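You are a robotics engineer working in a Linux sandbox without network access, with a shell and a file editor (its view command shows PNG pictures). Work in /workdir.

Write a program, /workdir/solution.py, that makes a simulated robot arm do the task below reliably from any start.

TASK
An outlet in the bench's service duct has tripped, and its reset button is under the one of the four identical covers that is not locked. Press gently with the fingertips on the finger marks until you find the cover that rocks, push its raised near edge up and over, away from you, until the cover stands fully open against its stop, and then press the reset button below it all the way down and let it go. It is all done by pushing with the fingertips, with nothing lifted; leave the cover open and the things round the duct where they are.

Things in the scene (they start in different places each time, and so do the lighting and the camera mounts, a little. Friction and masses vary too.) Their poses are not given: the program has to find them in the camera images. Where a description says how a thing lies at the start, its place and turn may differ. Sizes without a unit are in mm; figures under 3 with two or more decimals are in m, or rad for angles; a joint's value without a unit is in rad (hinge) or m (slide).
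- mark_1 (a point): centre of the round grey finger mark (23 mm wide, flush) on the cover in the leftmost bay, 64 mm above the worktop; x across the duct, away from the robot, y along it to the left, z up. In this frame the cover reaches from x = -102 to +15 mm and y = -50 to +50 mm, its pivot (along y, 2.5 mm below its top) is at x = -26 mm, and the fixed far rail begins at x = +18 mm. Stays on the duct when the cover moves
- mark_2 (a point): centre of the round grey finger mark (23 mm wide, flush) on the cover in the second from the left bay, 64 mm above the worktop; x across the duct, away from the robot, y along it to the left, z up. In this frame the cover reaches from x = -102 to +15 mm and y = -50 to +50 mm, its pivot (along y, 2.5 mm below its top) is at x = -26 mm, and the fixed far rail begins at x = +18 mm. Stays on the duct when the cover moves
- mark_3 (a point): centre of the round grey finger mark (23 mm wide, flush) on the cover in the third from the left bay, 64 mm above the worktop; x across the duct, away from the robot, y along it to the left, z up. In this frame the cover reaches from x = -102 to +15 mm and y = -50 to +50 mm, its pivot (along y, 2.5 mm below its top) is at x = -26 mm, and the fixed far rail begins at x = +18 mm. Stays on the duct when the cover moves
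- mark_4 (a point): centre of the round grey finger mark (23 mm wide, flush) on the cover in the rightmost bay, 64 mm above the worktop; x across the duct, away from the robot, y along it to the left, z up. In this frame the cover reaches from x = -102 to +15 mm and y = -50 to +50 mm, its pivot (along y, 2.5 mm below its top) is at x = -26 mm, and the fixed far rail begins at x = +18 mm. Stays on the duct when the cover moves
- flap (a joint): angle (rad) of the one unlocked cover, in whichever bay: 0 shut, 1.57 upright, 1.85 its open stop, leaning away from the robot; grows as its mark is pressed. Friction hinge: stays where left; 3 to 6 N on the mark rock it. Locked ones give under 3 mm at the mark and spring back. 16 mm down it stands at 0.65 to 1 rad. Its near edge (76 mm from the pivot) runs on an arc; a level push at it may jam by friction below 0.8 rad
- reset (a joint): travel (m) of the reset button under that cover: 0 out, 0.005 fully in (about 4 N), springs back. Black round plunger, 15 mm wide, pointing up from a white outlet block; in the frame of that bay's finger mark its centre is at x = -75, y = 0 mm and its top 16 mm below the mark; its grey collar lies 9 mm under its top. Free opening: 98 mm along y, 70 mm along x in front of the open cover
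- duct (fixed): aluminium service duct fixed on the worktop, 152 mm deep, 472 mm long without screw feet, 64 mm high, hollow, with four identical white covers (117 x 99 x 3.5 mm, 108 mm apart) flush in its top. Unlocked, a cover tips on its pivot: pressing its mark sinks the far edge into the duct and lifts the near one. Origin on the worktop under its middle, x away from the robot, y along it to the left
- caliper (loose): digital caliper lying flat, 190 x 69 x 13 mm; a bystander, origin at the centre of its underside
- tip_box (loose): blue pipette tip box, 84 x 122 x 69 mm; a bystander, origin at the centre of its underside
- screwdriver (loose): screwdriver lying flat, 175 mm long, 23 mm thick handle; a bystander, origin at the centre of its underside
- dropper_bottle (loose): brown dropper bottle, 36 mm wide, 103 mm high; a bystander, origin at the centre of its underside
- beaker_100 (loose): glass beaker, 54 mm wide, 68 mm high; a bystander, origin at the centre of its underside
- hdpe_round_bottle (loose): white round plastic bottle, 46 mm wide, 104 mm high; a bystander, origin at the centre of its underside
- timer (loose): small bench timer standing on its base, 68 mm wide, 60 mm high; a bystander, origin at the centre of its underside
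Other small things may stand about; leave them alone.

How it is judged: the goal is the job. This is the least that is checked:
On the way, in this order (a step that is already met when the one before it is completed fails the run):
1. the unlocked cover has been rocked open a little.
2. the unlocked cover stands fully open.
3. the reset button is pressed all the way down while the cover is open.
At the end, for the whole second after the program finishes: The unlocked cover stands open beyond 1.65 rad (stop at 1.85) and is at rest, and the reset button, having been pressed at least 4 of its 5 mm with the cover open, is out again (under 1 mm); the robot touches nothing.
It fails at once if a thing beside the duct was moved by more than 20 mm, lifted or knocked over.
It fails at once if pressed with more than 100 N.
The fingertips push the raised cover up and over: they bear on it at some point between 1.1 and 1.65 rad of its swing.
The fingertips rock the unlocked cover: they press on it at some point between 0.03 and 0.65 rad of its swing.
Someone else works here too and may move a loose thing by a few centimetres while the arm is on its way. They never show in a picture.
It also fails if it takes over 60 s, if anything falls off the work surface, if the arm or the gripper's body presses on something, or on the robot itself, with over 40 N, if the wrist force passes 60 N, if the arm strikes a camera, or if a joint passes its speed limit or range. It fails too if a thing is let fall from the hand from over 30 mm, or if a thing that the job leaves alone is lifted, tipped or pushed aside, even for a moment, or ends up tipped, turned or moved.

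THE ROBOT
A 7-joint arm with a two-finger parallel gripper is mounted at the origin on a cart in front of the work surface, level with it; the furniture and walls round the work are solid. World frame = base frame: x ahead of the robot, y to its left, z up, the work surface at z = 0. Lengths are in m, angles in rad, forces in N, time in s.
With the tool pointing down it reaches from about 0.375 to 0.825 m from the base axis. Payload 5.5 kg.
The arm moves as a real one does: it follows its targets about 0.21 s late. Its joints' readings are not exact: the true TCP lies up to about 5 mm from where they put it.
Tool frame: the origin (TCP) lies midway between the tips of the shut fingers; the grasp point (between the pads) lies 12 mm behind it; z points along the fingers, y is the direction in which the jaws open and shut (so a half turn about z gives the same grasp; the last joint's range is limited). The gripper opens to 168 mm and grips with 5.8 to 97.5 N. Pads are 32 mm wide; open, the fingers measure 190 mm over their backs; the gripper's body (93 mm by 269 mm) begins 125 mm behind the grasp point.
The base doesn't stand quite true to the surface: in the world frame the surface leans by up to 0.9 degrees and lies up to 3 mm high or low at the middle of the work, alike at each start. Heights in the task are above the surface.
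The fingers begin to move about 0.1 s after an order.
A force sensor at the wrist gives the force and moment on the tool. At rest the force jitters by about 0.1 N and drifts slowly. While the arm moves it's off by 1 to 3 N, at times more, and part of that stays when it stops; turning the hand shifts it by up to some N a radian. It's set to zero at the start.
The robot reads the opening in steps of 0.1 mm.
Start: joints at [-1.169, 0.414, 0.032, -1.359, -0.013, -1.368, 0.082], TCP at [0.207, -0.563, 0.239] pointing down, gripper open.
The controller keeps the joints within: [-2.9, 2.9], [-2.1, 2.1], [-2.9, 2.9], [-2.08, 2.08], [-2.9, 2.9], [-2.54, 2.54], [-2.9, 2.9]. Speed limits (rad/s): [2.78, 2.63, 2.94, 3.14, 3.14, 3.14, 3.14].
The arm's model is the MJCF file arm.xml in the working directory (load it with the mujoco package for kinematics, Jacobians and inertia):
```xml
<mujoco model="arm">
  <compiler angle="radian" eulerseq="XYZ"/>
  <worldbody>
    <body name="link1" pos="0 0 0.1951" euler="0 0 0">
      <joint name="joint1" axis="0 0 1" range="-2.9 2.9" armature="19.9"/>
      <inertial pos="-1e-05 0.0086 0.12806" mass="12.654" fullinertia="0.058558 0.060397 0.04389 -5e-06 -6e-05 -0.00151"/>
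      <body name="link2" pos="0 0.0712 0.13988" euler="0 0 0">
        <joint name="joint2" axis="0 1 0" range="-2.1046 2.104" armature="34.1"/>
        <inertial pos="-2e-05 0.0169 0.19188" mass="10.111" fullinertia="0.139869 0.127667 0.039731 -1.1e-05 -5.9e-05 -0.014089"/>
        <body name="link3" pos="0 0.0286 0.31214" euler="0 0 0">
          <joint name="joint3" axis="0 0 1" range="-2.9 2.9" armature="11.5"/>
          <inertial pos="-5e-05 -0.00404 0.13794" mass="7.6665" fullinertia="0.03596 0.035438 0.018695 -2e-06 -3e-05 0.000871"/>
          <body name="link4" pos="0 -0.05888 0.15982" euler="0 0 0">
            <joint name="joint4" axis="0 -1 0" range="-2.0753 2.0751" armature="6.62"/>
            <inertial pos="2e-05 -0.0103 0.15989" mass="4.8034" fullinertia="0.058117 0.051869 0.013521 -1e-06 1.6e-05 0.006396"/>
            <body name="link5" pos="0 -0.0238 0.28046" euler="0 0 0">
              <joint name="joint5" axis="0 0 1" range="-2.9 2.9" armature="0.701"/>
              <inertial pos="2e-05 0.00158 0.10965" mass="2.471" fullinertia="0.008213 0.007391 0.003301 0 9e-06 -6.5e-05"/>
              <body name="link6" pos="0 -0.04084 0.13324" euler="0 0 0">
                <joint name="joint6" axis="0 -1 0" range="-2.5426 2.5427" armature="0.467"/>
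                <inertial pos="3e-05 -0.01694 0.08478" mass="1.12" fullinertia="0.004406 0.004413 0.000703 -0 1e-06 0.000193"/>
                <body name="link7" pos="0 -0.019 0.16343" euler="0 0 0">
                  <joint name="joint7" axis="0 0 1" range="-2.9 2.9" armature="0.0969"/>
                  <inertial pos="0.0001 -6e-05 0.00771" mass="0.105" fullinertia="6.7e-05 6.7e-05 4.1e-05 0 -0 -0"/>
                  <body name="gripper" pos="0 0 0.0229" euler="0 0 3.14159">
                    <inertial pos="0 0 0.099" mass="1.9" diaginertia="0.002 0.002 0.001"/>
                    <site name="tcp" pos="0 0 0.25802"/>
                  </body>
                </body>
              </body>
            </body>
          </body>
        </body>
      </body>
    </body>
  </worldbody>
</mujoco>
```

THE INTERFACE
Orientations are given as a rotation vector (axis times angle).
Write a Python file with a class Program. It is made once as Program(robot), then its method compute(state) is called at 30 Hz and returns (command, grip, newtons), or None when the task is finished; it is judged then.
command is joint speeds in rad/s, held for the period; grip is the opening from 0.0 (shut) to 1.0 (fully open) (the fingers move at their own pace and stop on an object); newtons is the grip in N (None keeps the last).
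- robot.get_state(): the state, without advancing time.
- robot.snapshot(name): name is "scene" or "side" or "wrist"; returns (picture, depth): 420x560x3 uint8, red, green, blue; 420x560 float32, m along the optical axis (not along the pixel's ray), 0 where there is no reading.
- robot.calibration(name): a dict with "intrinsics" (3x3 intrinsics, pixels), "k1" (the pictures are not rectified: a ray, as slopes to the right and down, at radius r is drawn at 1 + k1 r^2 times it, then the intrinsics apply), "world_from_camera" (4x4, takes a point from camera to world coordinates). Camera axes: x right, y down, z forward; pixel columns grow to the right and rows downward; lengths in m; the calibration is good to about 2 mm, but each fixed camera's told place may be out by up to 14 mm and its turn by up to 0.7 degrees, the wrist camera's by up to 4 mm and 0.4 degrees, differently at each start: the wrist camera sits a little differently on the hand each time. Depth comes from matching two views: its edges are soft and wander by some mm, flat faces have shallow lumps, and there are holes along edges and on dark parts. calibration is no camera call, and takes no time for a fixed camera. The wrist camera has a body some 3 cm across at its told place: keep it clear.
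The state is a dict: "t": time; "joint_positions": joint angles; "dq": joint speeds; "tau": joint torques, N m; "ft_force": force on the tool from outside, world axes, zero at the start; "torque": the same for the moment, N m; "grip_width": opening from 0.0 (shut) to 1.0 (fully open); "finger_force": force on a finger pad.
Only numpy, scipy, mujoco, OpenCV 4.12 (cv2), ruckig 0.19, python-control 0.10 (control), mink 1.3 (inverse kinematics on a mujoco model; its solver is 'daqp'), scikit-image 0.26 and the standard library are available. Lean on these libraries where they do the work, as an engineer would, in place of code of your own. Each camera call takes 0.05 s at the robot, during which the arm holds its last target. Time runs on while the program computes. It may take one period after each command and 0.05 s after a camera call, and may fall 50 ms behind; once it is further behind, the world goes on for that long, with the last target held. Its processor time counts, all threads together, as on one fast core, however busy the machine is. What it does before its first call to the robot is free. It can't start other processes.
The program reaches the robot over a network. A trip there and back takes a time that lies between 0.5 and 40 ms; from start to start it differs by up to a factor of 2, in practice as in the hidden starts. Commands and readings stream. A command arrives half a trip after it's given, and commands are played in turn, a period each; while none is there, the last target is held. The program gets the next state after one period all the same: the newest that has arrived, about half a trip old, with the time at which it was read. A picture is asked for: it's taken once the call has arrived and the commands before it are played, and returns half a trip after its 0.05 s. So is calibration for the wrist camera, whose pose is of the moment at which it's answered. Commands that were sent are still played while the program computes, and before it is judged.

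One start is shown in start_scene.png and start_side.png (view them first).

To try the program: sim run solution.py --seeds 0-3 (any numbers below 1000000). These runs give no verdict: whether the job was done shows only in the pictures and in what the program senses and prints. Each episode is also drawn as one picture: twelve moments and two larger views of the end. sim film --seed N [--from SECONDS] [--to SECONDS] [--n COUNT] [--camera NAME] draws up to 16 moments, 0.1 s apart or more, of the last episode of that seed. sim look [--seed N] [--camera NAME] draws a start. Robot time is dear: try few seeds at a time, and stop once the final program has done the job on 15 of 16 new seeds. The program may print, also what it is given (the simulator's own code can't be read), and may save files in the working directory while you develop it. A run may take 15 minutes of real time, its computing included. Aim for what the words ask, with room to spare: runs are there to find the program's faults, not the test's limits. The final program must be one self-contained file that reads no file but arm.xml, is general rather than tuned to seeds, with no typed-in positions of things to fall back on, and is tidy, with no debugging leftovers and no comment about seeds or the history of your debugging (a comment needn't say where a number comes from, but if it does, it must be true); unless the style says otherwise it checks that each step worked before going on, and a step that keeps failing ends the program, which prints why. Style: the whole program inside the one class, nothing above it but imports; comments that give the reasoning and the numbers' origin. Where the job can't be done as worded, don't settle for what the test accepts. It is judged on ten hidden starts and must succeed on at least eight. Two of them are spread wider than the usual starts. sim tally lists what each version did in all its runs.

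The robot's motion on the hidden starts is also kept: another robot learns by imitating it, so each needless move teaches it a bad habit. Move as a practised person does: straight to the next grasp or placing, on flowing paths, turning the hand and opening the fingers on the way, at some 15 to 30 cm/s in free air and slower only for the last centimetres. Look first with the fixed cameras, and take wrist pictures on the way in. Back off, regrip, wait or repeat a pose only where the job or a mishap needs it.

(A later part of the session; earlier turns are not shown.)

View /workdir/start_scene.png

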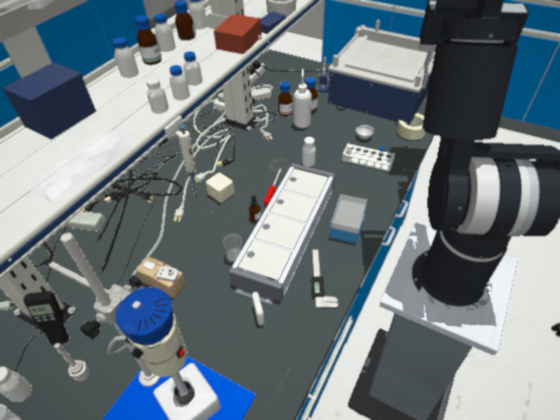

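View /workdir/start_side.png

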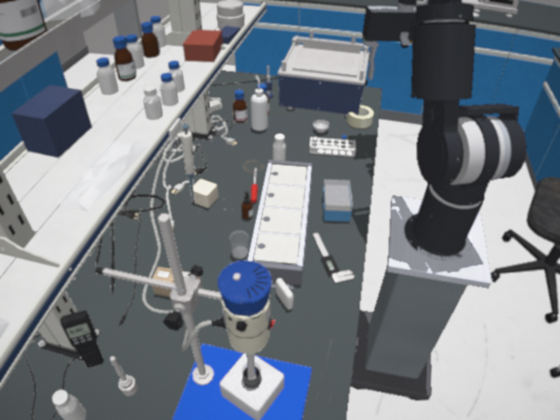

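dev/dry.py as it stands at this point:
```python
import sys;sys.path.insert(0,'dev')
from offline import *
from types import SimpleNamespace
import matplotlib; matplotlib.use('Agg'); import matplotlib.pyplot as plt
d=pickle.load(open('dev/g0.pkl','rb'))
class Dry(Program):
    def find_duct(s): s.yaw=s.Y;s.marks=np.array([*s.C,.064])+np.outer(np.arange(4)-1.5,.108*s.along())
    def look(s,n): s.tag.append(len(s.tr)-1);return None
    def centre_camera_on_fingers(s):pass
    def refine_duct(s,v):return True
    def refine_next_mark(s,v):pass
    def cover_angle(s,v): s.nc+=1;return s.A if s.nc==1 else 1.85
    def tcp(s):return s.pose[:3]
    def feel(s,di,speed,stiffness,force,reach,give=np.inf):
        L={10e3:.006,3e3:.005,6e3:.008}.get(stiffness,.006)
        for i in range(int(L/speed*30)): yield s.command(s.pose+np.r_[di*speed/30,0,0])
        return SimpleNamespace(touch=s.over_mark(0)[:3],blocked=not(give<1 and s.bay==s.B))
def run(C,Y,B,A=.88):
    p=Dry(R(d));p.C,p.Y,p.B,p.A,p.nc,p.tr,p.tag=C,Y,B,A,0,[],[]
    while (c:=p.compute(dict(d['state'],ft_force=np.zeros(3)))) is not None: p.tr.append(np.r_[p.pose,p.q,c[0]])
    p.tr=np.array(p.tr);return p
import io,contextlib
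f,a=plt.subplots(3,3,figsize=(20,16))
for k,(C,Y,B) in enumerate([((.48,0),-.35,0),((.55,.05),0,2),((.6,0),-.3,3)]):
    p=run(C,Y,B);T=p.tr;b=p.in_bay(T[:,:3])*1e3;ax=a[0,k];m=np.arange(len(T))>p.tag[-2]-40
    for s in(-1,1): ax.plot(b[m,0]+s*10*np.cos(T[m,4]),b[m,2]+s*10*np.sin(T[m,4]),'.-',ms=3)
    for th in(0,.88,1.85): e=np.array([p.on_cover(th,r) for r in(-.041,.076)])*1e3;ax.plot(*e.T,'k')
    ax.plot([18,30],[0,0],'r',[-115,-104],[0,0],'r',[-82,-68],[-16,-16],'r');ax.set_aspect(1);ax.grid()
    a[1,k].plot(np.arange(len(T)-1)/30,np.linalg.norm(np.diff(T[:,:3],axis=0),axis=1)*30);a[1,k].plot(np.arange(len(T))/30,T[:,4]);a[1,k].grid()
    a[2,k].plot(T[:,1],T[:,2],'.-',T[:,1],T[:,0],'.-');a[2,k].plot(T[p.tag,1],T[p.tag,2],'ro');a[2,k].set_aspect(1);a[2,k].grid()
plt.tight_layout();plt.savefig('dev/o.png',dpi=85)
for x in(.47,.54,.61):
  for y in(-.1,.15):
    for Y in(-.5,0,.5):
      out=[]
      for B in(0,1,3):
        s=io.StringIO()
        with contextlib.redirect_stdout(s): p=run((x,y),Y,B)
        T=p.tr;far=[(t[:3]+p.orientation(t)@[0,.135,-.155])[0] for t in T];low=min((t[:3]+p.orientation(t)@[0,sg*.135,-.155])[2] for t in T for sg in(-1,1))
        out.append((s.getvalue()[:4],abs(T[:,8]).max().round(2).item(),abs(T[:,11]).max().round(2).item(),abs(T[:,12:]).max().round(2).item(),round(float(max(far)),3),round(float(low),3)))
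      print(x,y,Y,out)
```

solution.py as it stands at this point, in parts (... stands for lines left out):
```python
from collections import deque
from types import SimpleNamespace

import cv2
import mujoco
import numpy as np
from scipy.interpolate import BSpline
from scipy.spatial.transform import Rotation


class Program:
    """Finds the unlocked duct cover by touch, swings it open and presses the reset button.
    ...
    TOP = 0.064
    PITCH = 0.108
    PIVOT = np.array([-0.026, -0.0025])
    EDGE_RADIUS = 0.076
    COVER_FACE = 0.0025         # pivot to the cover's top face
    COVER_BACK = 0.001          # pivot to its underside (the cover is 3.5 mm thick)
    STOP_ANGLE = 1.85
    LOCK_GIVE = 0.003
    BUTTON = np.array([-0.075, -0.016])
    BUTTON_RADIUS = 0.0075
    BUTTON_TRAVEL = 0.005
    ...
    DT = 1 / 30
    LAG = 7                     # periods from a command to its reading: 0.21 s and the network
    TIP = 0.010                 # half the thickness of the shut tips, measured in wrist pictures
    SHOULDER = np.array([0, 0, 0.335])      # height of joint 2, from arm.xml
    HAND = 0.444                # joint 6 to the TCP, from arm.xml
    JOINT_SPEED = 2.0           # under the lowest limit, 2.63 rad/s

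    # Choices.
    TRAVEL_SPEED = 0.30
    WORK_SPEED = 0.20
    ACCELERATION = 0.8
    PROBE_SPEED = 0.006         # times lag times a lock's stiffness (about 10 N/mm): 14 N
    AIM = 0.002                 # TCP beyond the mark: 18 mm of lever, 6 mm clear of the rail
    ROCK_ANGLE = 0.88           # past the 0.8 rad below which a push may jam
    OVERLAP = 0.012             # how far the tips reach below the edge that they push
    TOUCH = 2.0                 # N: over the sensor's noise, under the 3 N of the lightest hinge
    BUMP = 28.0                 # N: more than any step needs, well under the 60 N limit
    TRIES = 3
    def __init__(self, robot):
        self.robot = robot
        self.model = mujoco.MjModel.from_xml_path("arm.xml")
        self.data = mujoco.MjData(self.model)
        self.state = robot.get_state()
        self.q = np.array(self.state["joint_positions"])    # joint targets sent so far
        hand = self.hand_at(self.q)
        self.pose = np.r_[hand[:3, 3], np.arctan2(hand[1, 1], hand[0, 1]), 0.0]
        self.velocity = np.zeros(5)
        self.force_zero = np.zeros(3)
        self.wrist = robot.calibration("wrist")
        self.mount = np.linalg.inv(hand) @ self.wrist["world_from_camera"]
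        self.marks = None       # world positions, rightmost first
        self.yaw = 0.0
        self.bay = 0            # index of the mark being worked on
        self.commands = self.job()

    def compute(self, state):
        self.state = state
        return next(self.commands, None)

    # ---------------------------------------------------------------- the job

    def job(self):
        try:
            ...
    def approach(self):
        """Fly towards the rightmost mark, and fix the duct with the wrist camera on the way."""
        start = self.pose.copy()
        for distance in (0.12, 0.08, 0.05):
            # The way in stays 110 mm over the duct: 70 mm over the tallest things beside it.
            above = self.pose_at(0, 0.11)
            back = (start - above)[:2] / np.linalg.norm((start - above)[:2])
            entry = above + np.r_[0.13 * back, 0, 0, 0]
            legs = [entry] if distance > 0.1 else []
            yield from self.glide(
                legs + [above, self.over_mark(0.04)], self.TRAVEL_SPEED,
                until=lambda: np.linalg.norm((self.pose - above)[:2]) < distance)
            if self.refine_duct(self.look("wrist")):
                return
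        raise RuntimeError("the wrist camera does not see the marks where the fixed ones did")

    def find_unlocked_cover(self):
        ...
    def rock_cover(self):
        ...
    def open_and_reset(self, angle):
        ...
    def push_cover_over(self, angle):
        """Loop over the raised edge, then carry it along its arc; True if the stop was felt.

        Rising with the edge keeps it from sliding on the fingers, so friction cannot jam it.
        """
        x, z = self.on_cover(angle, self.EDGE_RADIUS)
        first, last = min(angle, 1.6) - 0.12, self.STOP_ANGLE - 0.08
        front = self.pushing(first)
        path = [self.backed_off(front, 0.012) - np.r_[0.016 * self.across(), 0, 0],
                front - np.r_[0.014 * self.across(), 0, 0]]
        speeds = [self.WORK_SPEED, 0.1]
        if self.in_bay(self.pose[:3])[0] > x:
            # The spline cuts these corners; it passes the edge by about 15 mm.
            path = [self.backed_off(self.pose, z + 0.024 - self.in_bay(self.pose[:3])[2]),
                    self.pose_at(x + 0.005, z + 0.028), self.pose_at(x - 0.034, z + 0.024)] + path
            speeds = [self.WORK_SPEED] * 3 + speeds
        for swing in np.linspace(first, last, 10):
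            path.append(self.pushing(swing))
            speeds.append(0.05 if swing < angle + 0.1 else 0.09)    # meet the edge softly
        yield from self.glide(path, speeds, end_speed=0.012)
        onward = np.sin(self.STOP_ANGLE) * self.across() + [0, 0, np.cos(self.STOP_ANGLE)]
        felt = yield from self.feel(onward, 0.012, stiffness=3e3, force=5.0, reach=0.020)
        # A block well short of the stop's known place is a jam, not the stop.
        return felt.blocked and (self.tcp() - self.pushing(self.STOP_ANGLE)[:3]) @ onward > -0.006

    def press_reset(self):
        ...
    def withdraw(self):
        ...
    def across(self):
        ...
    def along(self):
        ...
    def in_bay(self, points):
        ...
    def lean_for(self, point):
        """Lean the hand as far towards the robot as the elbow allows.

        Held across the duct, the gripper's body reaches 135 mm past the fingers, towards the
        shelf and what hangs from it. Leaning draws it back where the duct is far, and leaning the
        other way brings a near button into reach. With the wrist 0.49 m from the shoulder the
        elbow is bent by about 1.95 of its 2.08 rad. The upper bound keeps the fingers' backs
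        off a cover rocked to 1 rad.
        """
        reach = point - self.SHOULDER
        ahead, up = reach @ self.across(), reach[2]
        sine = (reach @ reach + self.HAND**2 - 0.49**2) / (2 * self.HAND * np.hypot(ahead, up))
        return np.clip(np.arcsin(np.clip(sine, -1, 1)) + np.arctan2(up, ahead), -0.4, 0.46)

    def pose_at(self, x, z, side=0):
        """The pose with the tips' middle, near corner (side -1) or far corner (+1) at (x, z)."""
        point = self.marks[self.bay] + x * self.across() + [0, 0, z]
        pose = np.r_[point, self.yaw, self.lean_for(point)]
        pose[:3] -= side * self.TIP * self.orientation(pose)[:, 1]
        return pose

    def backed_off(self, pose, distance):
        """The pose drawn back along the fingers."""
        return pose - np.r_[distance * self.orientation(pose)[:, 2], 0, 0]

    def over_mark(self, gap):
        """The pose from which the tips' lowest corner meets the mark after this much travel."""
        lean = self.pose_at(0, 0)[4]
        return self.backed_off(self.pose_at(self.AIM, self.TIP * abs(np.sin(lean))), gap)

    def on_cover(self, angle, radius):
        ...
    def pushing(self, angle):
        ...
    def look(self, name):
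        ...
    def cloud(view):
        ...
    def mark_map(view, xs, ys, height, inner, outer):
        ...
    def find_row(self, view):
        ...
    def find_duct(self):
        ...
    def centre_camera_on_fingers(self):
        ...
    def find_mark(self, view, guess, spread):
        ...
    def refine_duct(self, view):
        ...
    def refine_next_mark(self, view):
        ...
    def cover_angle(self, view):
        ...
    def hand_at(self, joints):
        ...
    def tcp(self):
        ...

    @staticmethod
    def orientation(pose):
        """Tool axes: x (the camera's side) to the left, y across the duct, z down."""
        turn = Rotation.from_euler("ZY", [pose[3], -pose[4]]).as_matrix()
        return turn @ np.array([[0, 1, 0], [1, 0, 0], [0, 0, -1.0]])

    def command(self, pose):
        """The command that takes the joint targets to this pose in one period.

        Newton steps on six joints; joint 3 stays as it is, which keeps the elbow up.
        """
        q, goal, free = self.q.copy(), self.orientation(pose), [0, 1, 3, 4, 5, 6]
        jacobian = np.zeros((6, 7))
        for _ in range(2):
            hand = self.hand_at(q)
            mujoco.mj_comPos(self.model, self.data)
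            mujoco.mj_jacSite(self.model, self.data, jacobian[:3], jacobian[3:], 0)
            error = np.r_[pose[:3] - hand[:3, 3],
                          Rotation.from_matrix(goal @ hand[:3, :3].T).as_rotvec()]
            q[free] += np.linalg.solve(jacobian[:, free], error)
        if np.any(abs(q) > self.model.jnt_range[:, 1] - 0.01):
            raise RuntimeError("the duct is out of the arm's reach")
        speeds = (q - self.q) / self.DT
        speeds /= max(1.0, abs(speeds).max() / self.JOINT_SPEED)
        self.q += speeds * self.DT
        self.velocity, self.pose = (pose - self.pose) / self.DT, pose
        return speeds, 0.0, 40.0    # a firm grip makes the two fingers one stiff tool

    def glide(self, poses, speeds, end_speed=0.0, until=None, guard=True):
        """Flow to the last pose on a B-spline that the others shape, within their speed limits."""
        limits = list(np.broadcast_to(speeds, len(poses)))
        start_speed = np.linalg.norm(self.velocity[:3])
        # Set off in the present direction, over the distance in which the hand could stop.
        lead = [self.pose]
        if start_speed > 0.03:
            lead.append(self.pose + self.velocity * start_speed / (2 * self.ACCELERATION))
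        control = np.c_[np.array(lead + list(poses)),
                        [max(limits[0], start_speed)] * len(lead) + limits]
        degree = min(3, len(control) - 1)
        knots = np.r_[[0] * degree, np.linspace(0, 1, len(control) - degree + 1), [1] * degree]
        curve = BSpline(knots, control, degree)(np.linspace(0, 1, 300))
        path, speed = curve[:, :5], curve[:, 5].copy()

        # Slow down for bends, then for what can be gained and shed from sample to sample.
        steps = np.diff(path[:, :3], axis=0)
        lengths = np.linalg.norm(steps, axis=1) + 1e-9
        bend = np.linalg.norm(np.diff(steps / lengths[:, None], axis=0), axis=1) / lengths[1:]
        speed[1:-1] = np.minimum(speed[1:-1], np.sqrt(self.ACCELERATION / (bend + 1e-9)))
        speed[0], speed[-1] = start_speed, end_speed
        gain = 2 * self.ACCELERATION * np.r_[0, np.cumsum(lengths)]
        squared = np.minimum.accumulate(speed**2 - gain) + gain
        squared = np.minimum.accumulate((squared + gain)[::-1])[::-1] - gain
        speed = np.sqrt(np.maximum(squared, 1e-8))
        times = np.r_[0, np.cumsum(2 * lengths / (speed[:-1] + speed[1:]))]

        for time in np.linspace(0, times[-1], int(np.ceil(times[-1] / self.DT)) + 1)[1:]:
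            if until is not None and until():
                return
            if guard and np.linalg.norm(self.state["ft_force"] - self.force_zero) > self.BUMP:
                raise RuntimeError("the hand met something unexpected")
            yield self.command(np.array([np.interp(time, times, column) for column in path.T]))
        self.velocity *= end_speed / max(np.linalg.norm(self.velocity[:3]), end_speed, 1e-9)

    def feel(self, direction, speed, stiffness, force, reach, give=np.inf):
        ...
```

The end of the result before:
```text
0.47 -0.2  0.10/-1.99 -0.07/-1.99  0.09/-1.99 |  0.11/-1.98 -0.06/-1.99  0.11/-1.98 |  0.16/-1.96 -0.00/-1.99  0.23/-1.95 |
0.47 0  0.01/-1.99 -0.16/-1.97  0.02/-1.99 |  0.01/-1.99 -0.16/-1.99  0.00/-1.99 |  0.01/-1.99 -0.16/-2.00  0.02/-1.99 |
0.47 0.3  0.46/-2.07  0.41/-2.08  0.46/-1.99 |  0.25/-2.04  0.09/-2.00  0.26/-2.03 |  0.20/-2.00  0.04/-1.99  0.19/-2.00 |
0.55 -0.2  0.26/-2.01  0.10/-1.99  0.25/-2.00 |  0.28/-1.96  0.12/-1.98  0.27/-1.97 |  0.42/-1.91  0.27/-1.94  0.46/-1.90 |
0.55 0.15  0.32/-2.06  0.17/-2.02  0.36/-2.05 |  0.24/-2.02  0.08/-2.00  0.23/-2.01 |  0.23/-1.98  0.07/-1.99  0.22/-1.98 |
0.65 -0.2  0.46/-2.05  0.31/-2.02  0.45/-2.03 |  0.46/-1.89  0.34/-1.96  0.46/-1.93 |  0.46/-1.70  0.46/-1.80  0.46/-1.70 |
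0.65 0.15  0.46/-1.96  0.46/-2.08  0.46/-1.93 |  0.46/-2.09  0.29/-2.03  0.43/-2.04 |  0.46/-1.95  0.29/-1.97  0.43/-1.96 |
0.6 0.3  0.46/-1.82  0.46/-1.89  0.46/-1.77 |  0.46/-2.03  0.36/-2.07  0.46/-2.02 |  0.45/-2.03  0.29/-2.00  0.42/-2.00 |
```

```bash
cd /workdir; python - <<'E'
s=open('solution.py').read()
s=s.replace("""With the wrist 0.49 m from the shoulder the
        elbow is bent by about 1.95 of its 2.08 rad.""","""With the wrist 0.505 m from the shoulder the
        elbow is bent by 1.9 to 2.0 of its 2.08 rad.""").replace("0.49**2","0.505**2")
s=s.replace("""        self.state = state
        return next(self.commands, None)
""","""        self.state = state
        try:
            return next(self.commands, None)
        except RuntimeError as reason:
            print("Could not back off either:", reason)
            return None
""")
open('solution.py','w').write(s)
E
python dev/dry.py
```

View /workdir/dev/o.png

```text
Done: the cover at mark_4 is open and its outlet is reset.
Done: the cover at mark_2 is open and its outlet is reset.
Giving up: the duct is out of the arm's reach
Could not back off either: the duct is out of the arm's reach
0.47 -0.1 -0.5 [('Done', 2.01, 1.53, 1.97, 0.521, 0.167), ('Done', 2.01, 1.53, 1.97, 0.57, 0.169), ('Done', 2.01, 1.53, 1.97, 0.641, 0.181)]
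0.47 -0.1 0 [('Done', 2.0, 2.18, 2.0, 0.583, 0.187), ('Done', 2.02, 2.15, 2.0, 0.602, 0.18), ('Done', 2.01, 2.15, 2.0, 0.611, 0.172)]
0.47 -0.1 0.5 [('Givi', 1.93, 2.57, 2.0, 0.548, 0.247), ('Givi', 1.93, 2.57, 2.0, 0.548, 0.247), ('Givi', 1.93, 2.57, 2.0, 0.548, 0.247)]
0.47 0.15 -0.5 [('Done', 1.98, 1.18, 1.06, 0.553, 0.136), ('Done', 1.98, 1.12, 1.06, 0.578, 0.162), ('Done', 1.99, 1.12, 1.16, 0.596, 0.126)]
0.47 0.15 0 [('Done', 2.01, 1.5, 1.17, 0.613, 0.17), ('Done', 2.01, 1.5, 1.17, 0.608, 0.174), ('Done', 2.02, 1.5, 1.17, 0.608, 0.175)]
0.47 0.15 0.5 [('Done', 2.05, 2.17, 1.18, 0.643, 0.184), ('Done', 2.05, 2.13, 1.18, 0.64, 0.184), ('Done', 2.05, 2.13, 1.18, 0.64, 0.177)]
0.54 -0.1 -0.5 [('Done', 2.01, 1.46, 1.52, 0.57, 0.188), ('Done', 2.01, 1.44, 1.52, 0.617, 0.19), ('Done', 2.05, 1.44, 1.52, 0.68, 0.151)]
0.54 -0.1 0 [('Done', 1.98, 2.27, 2.0, 0.626, 0.164), ('Done', 2.01, 2.25, 2.0, 0.646, 0.172), ('Done', 2.02, 2.25, 2.0, 0.654, 0.172)]
0.54 -0.1 0.5 [('Givi', 1.88, 2.86, 2.0, 0.623, 0.236), ('Givi', 1.88, 2.86, 2.0, 0.623, 0.236), ('Givi', 1.88, 2.86, 2.0, 0.623, 0.236)]
0.54 0.15 -0.5 [('Done', 2.01, 1.06, 0.84, 0.592, 0.166), ('Done', 2.01, 0.98, 0.84, 0.616, 0.189), ('Done', 2.04, 0.98, 1.51, 0.666, 0.126)]
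0.54 0.15 0 [('Done', 2.02, 1.49, 0.95, 0.656, 0.189), ('Done', 2.02, 1.48, 0.95, 0.652, 0.186), ('Done', 2.05, 1.48, 1.09, 0.652, 0.151)]
0.54 0.15 0.5 [('Givi', 2.06, 1.16, 1.18, 0.505, 0.304), ('Givi', 2.06, 1.16, 1.18, 0.505, 0.304), ('Givi', 2.06, 1.16, 1.18, 0.505, 0.304)]
0.61 -0.1 -0.5 [('Done', 2.02, 1.36, 1.15, 0.619, 0.175), ('Done', 2.03, 1.32, 1.15, 0.663, 0.167), ('Givi', 2.06, 1.32, 1.15, 0.736, 0.132)]
0.61 -0.1 0 [('Done', 1.96, 2.42, 1.93, 0.666, 0.138), ('Done', 2.0, 2.42, 1.93, 0.688, 0.147), ('Done', 2.02, 2.42, 1.93, 0.697, 0.147)]
0.61 -0.1 0.5 [('Givi', 1.8, 2.89, 2.0, 0.716, 0.191), ('Givi', 1.8, 2.89, 2.0, 0.716, 0.191), ('Givi', 1.8, 2.89, 2.0, 0.716, 0.191)]
0.61 0.15 -0.5 [('Done', 2.04, 0.9, 0.73, 0.633, 0.189), ('Done', 2.04, 0.79, 1.16, 0.653, 0.158), ('Done', 2.04, 0.79, 1.16, 0.736, 0.126)]
0.61 0.15 0 [('Done', 2.05, 1.48, 0.84, 0.698, 0.166), ('Done', 2.05, 1.46, 0.84, 0.695, 0.163), ('Givi', 2.06, 1.46, 0.91, 0.695, 0.132)]
0.61 0.15 0.5 [('Done', 2.0, 2.61, 1.52, 0.735, 0.132), ('Done', 2.0, 2.53, 1.52, 0.735, 0.147), ('Done', 2.02, 2.53, 1.52, 0.735, 0.147)]
```

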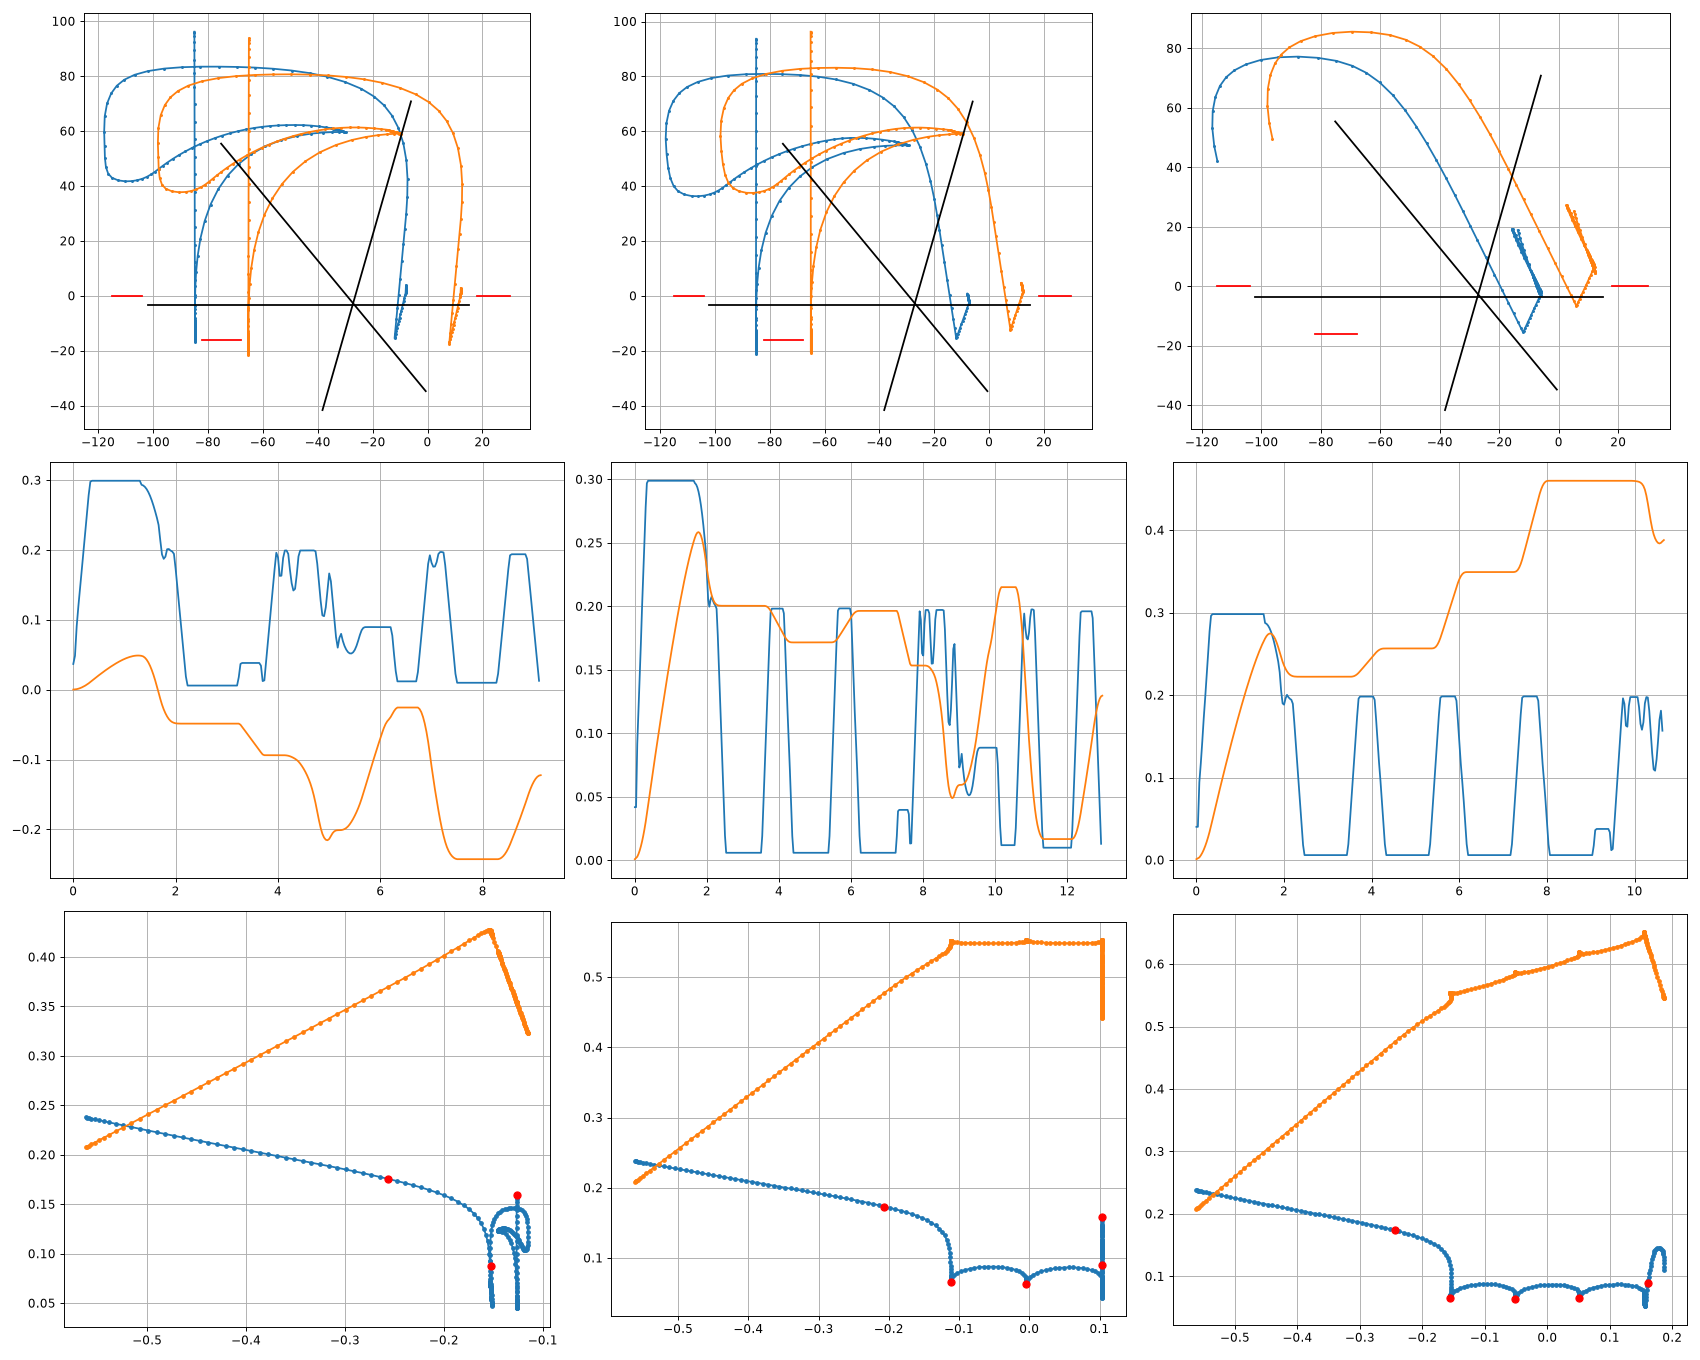

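```bash
cd /workdir; python - <<'E'
s=open('solution.py').read()
def rep(a,b):
    global s
    assert s.count(a)==1,a
    s=s.replace(a,b)
def between(a,b,new):
    global s
    i=s.index(a);j=s.index(b,i);s=s[:i]+new+s[j:]
rep("import mujoco\n","import mink\nimport mujoco\n")
rep("""        self.state = robot.get_state()
        self.q = np.array(self.state["joint_positions"])    # joint targets sent so far
        hand = self.hand_at(self.q)
""","""        self.state = robot.get_state()
        self.targets = mink.Configuration(self.model, self.state["joint_positions"])
        # Joint 3 is the spare one and stays put. At a joint's limit it helps out, and after it
        # the hand's turn gives way; the fingertips keep to their path.
        self.tip_task = mink.FrameTask("tcp", "site", position_cost=10.0, orientation_cost=0.3)
        self.elbow_task = mink.PostureTask(self.model, cost=[0, 0, 0.05, 0, 0, 0, 0])
        self.elbow_task.set_target_from_configuration(self.targets)
        self.limits = [mink.ConfigurationLimit(self.model, min_distance_from_limits=0.04)]
        hand = self.hand_at(self.targets.q)
""")
between("    def command(self, pose):","    def glide(",'''    def command(self, pose):
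        """The command that takes the joint targets to this pose in one period."""
        self.tip_task.set_target(mink.SE3.from_rotation_and_translation(
            mink.SO3.from_matrix(self.orientation(pose)), pose[:3]))
        before = self.targets.q
        for _ in range(2):
            step = mink.solve_ik(self.targets, [self.tip_task, self.elbow_task], self.DT, "daqp",
                                 damping=1e-6, limits=self.limits)
            self.targets.integrate_inplace(step, self.DT)
        speeds = (self.targets.q - before) / self.DT
        speeds /= max(1.0, abs(speeds).max() / self.JOINT_SPEED)
        self.targets.update(before + speeds * self.DT)
        self.velocity, self.pose = (pose - self.pose) / self.DT, pose
        return speeds, 0.0, 40.0    # a firm grip makes the two fingers one stiff tool

''')
rep("""        try:
            return next(self.commands, None)
        except RuntimeError as reason:
            print("Could not back off either:", reason)
            return None
""","""        return next(self.commands, None)
""")
between("    def pose_at(self","    def over_mark(",'''    def pose_of(self, point):
        return np.r_[point, self.yaw, self.lean_for(point)]

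    def pose_at(self, x, z, side=0):
        """The pose with the tips' middle, near corner (side -1) or far corner (+1) at (x, z)."""
        pose = self.pose_of(self.marks[self.bay] + x * self.across() + [0, 0, z])
        return self.pose_of(pose[:3] - side * self.TIP * self.orientation(pose)[:, 1])

    def backed_off(self, pose, distance):
        """The pose drawn back along the fingers."""
        return self.pose_of(pose[:3] - distance * self.orientation(pose)[:, 2])

''')
between("        start = self.pose.copy()","            if self.refine_duct",'''        # The way in stays about 110 mm over the duct: 70 mm over the tallest things beside it.
        above = self.pose_at(0, 0.11)
        back = (self.pose - above)[:2] / np.linalg.norm((self.pose - above)[:2])
        entry = self.pose_of(above[:3] + np.r_[0.13 * back, 0])
        # From 12 cm short of the mark the camera sees two marks, and the path can still bend.
        for legs, distance in (([entry], 0.12), ([], 0.08), ([], 0.05)):
            yield from self.glide(
                legs + [above, self.over_mark(0.04)], self.TRAVEL_SPEED,
                until=lambda: np.linalg.norm((self.pose - above)[:2]) < distance)
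''')
between("        first, last = min(angle","        for swing in",'''        first, last = min(angle, 1.6) - 0.10, self.STOP_ANGLE - 0.08
        front_x, _, front_z = self.in_bay(self.pushing(first)[:3])
        path = [self.pose_at(front_x - 0.014, front_z + 0.012),
                self.pose_at(front_x - 0.010, front_z - 0.002)]
        speeds = [self.WORK_SPEED, 0.1]
        hand_x, _, hand_z = self.in_bay(self.pose[:3])
        if hand_x > x:
            # The spline cuts these corners, and passes the edge by about 15 mm.
            path = [self.backed_off(self.pose, z + 0.018 - hand_z),
                    self.pose_at(x + 0.005, z + 0.024), self.pose_at(x - 0.028, z + 0.018)] + path
            speeds = [self.WORK_SPEED] * 3 + speeds
''')
rep("""        # Slow down for bends, then""","""        # Slow down for bends and for turning the hand, then""")
rep("""        speed[0], speed[-1] = start_speed""","""        speed[1:] = np.minimum(speed[1:], self.TURN_SPEED * lengths / (abs(steps[:, 3]) + 1e-9))
        speed[0], speed[-1] = start_speed""")
rep("""        steps = np.diff(path[:, :3], axis=0)
        lengths = np.linalg.norm(steps, axis=1) + 1e-9
        bend = np.linalg.norm(np.diff(steps / lengths[:, None], axis=0), axis=1) / lengths[1:]
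""","""        steps = np.diff(path, axis=0)
        lengths = np.linalg.norm(steps[:, :3], axis=1) + 1e-9
        headings = steps[:, :3] / lengths[:, None]
        bend = np.linalg.norm(np.diff(headings, axis=0), axis=1) / lengths[1:]
""")
rep("""    ACCELERATION = 0.8
""","""    TURN_SPEED = 2.0
    ACCELERATION = 0.8
""")
rep("and for turning the hand, then for what can be gained and shed from sample to sample.","and for turning the hand, then bound the acceleration both ways.")
open('solution.py','w').write(s)
E
sed -i 's/p.pose,p.q,c\[0\]\]/p.pose,p.targets.q,c[0],np.linalg.norm(p.hand_at(p.targets.q)[:3,3]-p.pose[:3])*1e3]/; s/abs(T\[:,12:\]).max().round(2).item()/abs(T[:,12:19]).max().round(2).item(),T[:,19].max().round(1).item(),abs(T[:,7]).max().round(2).item()/; s/for B in(0,1,3)/for B in(0,3)/' dev/dry.py; time python dev/dry.py
```

View /workdir/dev/o.png

```text
Done: the cover at mark_4 is open and its outlet is reset.
Done: the cover at mark_2 is open and its outlet is reset.
Done: the cover at mark_1 is open and its outlet is reset.
0.47 -0.1 -0.5 [('Done', 1.96, 1.53, 1.54, 0.0, 0.03, 0.515, 0.167), ('Done', 1.99, 1.53, 1.54, 0.0, 0.03, 0.638, 0.178)]
0.47 -0.1 0 [('Done', 1.96, 2.19, 2.0, 0.0, 0.03, 0.579, 0.183), ('Done', 1.96, 2.19, 2.0, 0.0, 0.03, 0.607, 0.172)]
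0.47 -0.1 0.5 [('Done', 2.0, 2.86, 2.0, 32.2, 0.61, 0.595, 0.132), ('Done', 1.99, 2.86, 2.0, 32.2, 0.4, 0.595, 0.136)]
0.47 0.15 -0.5 [('Done', 1.97, 1.18, 1.09, 0.0, 0.03, 0.54, 0.136), ('Done', 2.0, 1.11, 1.12, 0.0, 0.03, 0.596, 0.126)]
0.47 0.15 0 [('Done', 1.97, 1.5, 1.21, 0.0, 0.03, 0.607, 0.17), ('Done', 1.99, 1.49, 1.21, 0.0, 0.03, 0.607, 0.171)]
0.47 0.15 0.5 [('Done', 2.01, 2.16, 1.2, 0.0, 0.03, 0.64, 0.18), ('Done', 2.01, 2.16, 1.2, 0.0, 0.03, 0.64, 0.177)]
0.54 -0.1 -0.5 [('Done', 1.96, 1.46, 1.37, 0.0, 0.03, 0.566, 0.188), ('Done', 2.03, 1.43, 1.37, 0.0, 0.03, 0.677, 0.147)]
0.54 -0.1 0 [('Done', 1.96, 2.25, 1.99, 0.0, 0.03, 0.622, 0.16), ('Done', 1.96, 2.25, 1.99, 0.0, 0.03, 0.652, 0.172)]
0.54 -0.1 0.5 [('Done', 1.88, 2.86, 2.0, 20.1, 0.47, 0.665, 0.126), ('Done', 1.97, 2.86, 2.0, 20.1, 0.25, 0.665, 0.147)]
0.54 0.15 -0.5 [('Done', 1.98, 1.06, 0.9, 0.0, 0.03, 0.586, 0.166), ('Done', 2.04, 0.97, 1.44, 0.0, 0.03, 0.666, 0.126)]
0.54 0.15 0 [('Done', 1.98, 1.5, 1.01, 0.0, 0.03, 0.652, 0.186), ('Done', 2.03, 1.48, 1.06, 0.0, 0.03, 0.652, 0.147)]
0.54 0.15 0.5 [('Done', 2.04, 2.4, 1.42, 0.0, 0.03, 0.681, 0.151), ('Done', 2.04, 2.4, 1.42, 0.0, 0.03, 0.681, 0.163)]
0.61 -0.1 -0.5 [('Done', 1.96, 1.36, 1.2, 0.0, 0.03, 0.615, 0.171), ('Done', 2.04, 1.32, 1.2, 0.0, 0.03, 0.736, 0.132)]
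0.61 -0.1 0 [('Done', 1.93, 2.43, 1.93, 0.0, 0.03, 0.664, 0.134), ('Done', 1.97, 2.42, 1.93, 0.0, 0.03, 0.695, 0.147)]
0.61 -0.1 0.5 [('Done', 1.8, 2.86, 2.0, 2.9, 0.32, 0.735, 0.126), ('Done', 1.96, 2.86, 2.0, 2.9, 0.1, 0.735, 0.145)]
0.61 0.15 -0.5 [('Done', 1.99, 0.9, 0.72, 0.0, 0.03, 0.63, 0.185), ('Done', 2.02, 0.77, 1.11, 0.0, 0.03, 0.736, 0.126)]
0.61 0.15 0 [('Done', 1.99, 1.49, 0.82, 0.0, 0.03, 0.695, 0.162), ('Done', 2.03, 1.46, 0.9, 0.0, 0.03, 0.695, 0.132)]
0.61 0.15 0.5 [('Done', 2.0, 2.58, 1.52, 0.0, 0.03, 0.735, 0.132), ('Done', 2.0, 2.53, 1.52, 0.0, 0.03, 0.735, 0.147)]

real	0m4.391s
user	0m4.938s
sys	0m0.056s
```

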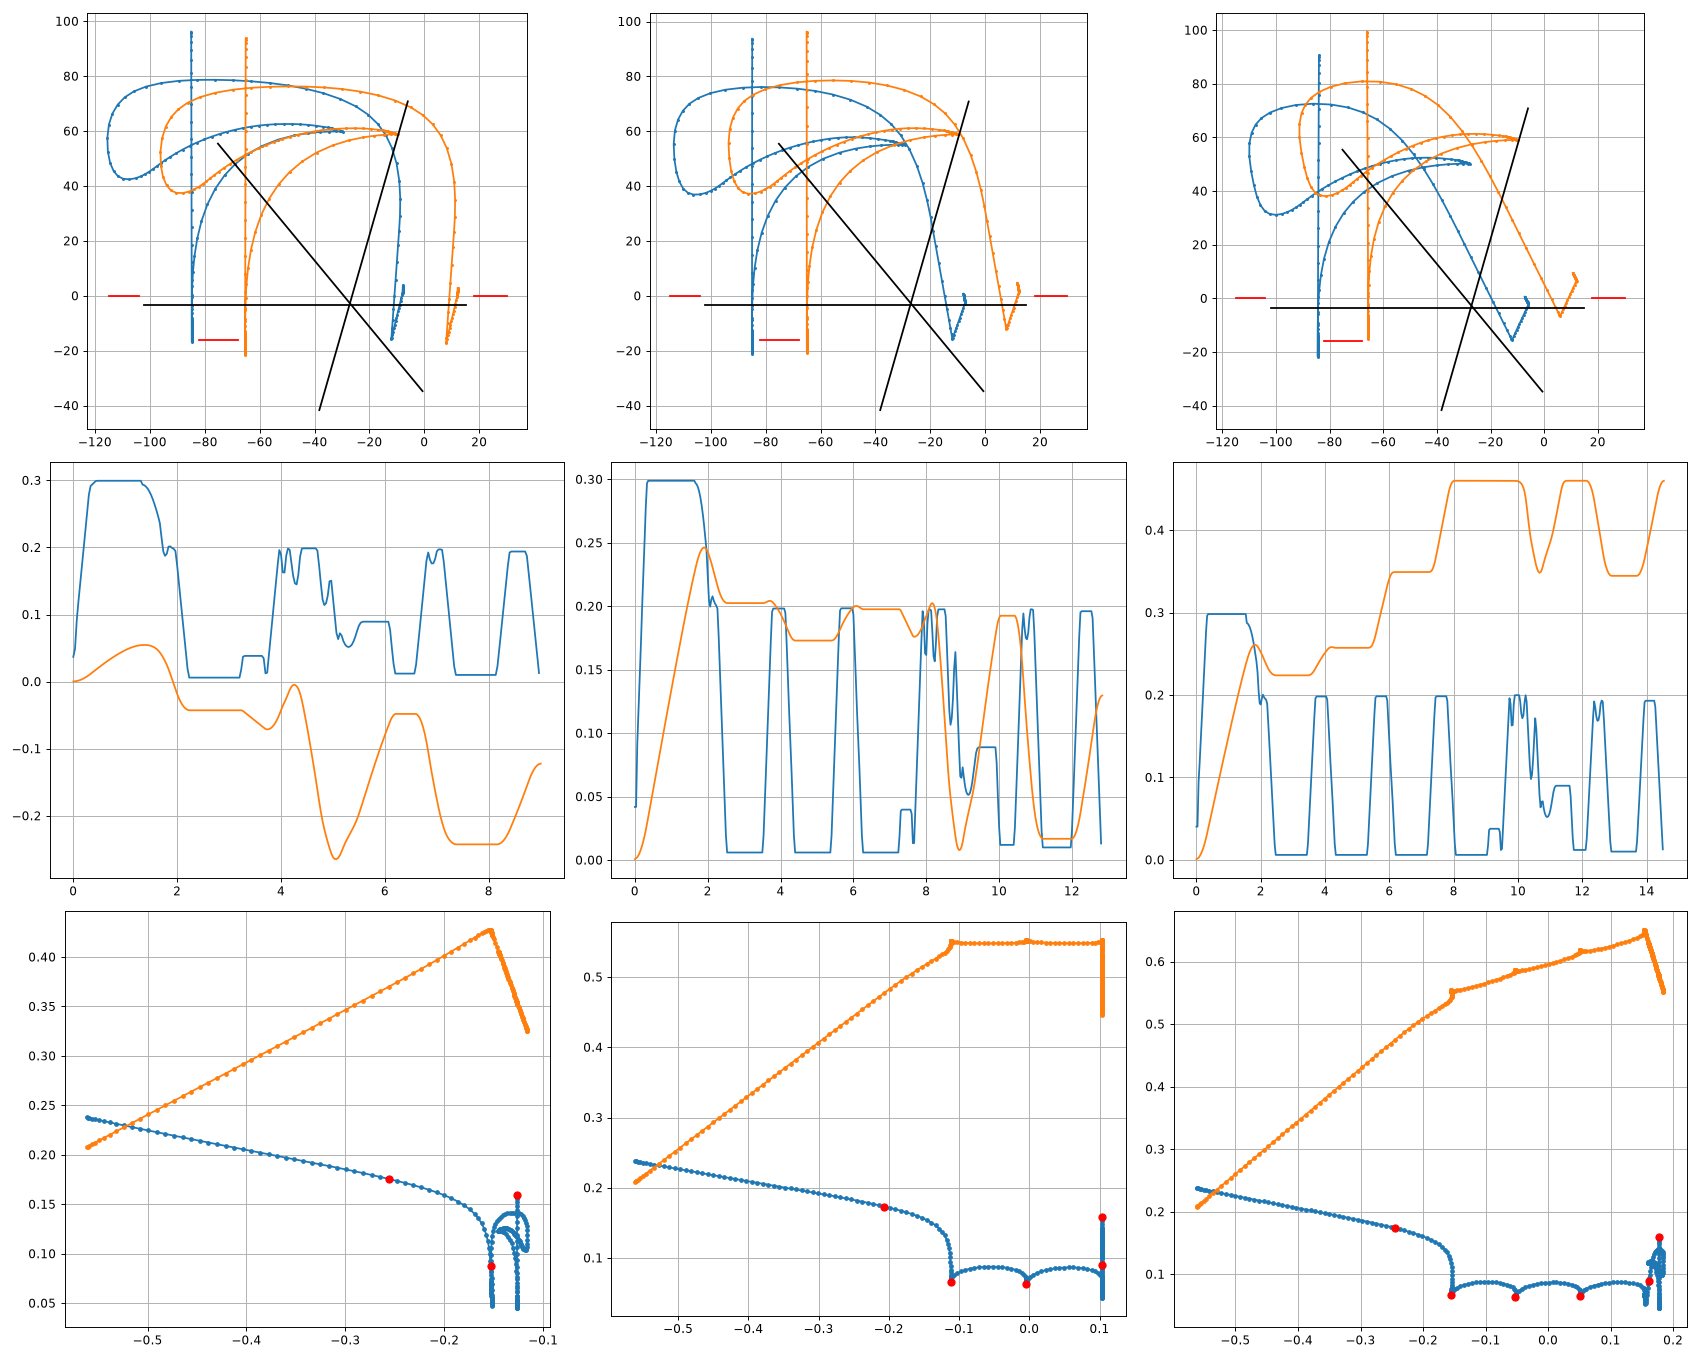

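```bash
cd /workdir; python - <<'E'
s=open('solution.py').read()
a="""        entry = self.pose_of(above[:3] + np.r_[0.13 * back, 0])
"""
s=s.replace(a,a+"        entry[4] = min(entry[4], above[4])\n")
open('solution.py','w').write(s)
E
cat > dev/tail.py <<'E'


import pickle, os
Base=Program
class Program(Base):
    def __init__(s,r):
        s.log=[];s.views=[];s.ev=[];s.ph='';super().__init__(r)
    def say(s,*a):
        with np.printoptions(precision=4,suppress=True,linewidth=200): s.ev.append(' '.join(str(x) for x in ('%.2f'%s.state['t'],*a)))
    def compute(s,st):
        r=super().compute(st)
        s.log.append((st['t'],s.tcp(),s.pose.copy(),st['ft_force'],s.force_zero.copy(),st['joint_positions'],s.ph))
        if r is None:
            name='dev/runs/%d_%d.pkl'%(s.marks[0,0]*1e4,s.marks[0,1]*1e4) if s.marks is not None else 'dev/runs/none.pkl'
            pickle.dump((s.log,s.views,s.marks,s.yaw,s.bay,s.ev),open(name,'wb'));print(name);print('\n'.join(s.ev))
        return r
    def look(s,n):
        v=super().look(n);s.views.append((n,vars(v)));return v
    def find_row(s,v):
        r=super().find_row(v);s.say('row',r);return r
    def centre_camera_on_fingers(s):
        m=s.mount[1,3];super().centre_camera_on_fingers();s.say('cam %.1f'%((s.mount[1,3]-m)*1e3))
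    def find_mark(s,v,g,sp):
        r=super().find_mark(v,g,sp);s.say('mark',None if r is None else ((r-g)*1e3).round(1),g);return r
    def cover_angle(s,v):
        r=super().cover_angle(v);s.say('angle %.3f'%r);return r
    def feel(s,d,*a,**k):
        s.ph='feel';r=yield from super().feel(d,*a,**k);s.ph=''
        s.say('feel',r.blocked,'touch',None if r.touch is None else (s.in_bay(r.touch)*1e3).round(1),'end',(s.in_bay(s.tcp())*1e3).round(1),'lean %.2f'%s.pose[4],'zero',s.force_zero.round(1),
          ('exp z %.1f'%(s.in_bay(s.over_mark(0)[:3])[2]*1e3) if 'give' in k else 'exp %s'%(s.in_bay(s.pushing(1.85)[:3])*1e3).round(1) if d[2]>-.5 else ''))
        return r
E
cat > dev/go.sh <<'E'
cd /workdir; mkdir -p dev/runs; cat solution.py dev/tail.py > dev/logged.py; sim run dev/logged.py --seeds $1
E
cat > dev/plot.py <<'E'
import pickle,sys,glob,os,numpy as np
import matplotlib; matplotlib.use('Agg'); import matplotlib.pyplot as plt
fs=sorted(glob.glob('dev/runs/*.pkl'),key=os.path.getmtime)[-int(sys.argv[1]):]
f,a=plt.subplots(len(fs)*2,2,figsize=(22,8*len(fs)),width_ratios=[3,1],squeeze=False)
for k,n in enumerate(fs):
    log,views,marks,yaw,bay,ev=pickle.load(open(n,'rb'))
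    t,P,C,F,Z=[np.array([l[i] for l in log]) for i in range(5)];R=np.array([[np.cos(yaw),-np.sin(yaw),0],[np.sin(yaw),np.cos(yaw),0],[0,0,1]])
    a[2*k,0].plot(t,(F-Z)@R,'.-',ms=3);a[2*k,0].set_title(n);ph=np.array([l[6]=='feel' for l in log]);a[2*k,0].fill_between(t,-5,15,ph,alpha=.1)
    a[2*k+1,0].plot(t[1:],np.linalg.norm(np.diff(P,axis=0),axis=1)/np.diff(t))
    b=(P-marks[bay])@R*1e3;c=(C[:,:3]-marks[bay])@R*1e3;m=abs(b[:,1])<10
    a[2*k,1].plot(b[m,0],b[m,2],'.-',c[m,0],c[m,2],'-',ms=3);a[2*k,1].set_aspect(1);a[2*k+1,1].plot(b[:,1],b[:,2]);a[2*k+1,1].set_aspect(1)
for x in a.ravel():x.grid()
plt.tight_layout();plt.savefig('dev/o.png',dpi=80)
E
bash dev/go.sh 5; python dev/plot.py 1
```

View /workdir/dev/o.png

```text
seed 5: ran (15.88 s)
  peaks (forces smoothed over 0.04 s; joint_speed as a share of its limit): {'wrist_N': 45.98, 'joint_speed': 0.31}
  printed:
    Giving up: the hand met something unexpected
    dev/runs/5721_-143.pkl
    0.01 row [0.9163 0.549  0.135  0.2269]
    0.01 row [0.6676 0.537  0.141  0.2443]
    0.01 cam -0.9
    2.22 mark [-7.5  9.   0. ] [ 0.5815 -0.02    0.0594]
    2.22 mark None [0.5565 0.085  0.0608]
    2.42 mark [-8.  6.  0.] [ 0.5815 -0.02    0.0598]
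    2.42 mark [-6.6  6.2  0. ] [0.5565 0.085  0.0617]
    4.51 feel True touch [ 2.8 -0.3  4.2] end [ 2.9 -0.3  3.5] lean 0.23 zero [ 0.2 -0.8 -0.5] exp z 2.2
    4.51 mark [-0.5  0.   0. ] [0.5494 0.0912 0.0617]
    6.33 feel True touch [ 3.2 -0.4  3.3] end [ 3.3 -0.4  2.6] lean 0.19 zero [ 0.3 -0.8 -0.2] exp z 1.8
    6.33 mark [-0.5 -0.5  0. ] [0.5249 0.1965 0.0633]
    7.99 feel True touch [ 1.5 -1.   3.5] end [ 1.6 -0.9  2.9] lean 0.20 zero [ 0.2 -0.7 -0.3] exp z 1.9
    7.99 mark [-0.5 -1.   0. ] [0.5004 0.3013 0.0649]
    10.15 feel False touch [ 2.7 -0.2  4. ] end [2.9 0.1 0.9] lean 0.26 zero [ 0.1 -0.7 -0.1] exp z 2.5
    10.85 angle 0.970
    13.57 feel True touch [-19.3   0.1  56. ] end [-19.3   0.1  56. ] lean 0.26 zero [-0.4 -0.8  0.2] exp [-18.9   0.   56.5]
seed 5 drawn, picture: /workdir/pics/film_6_5.png
1 run
```

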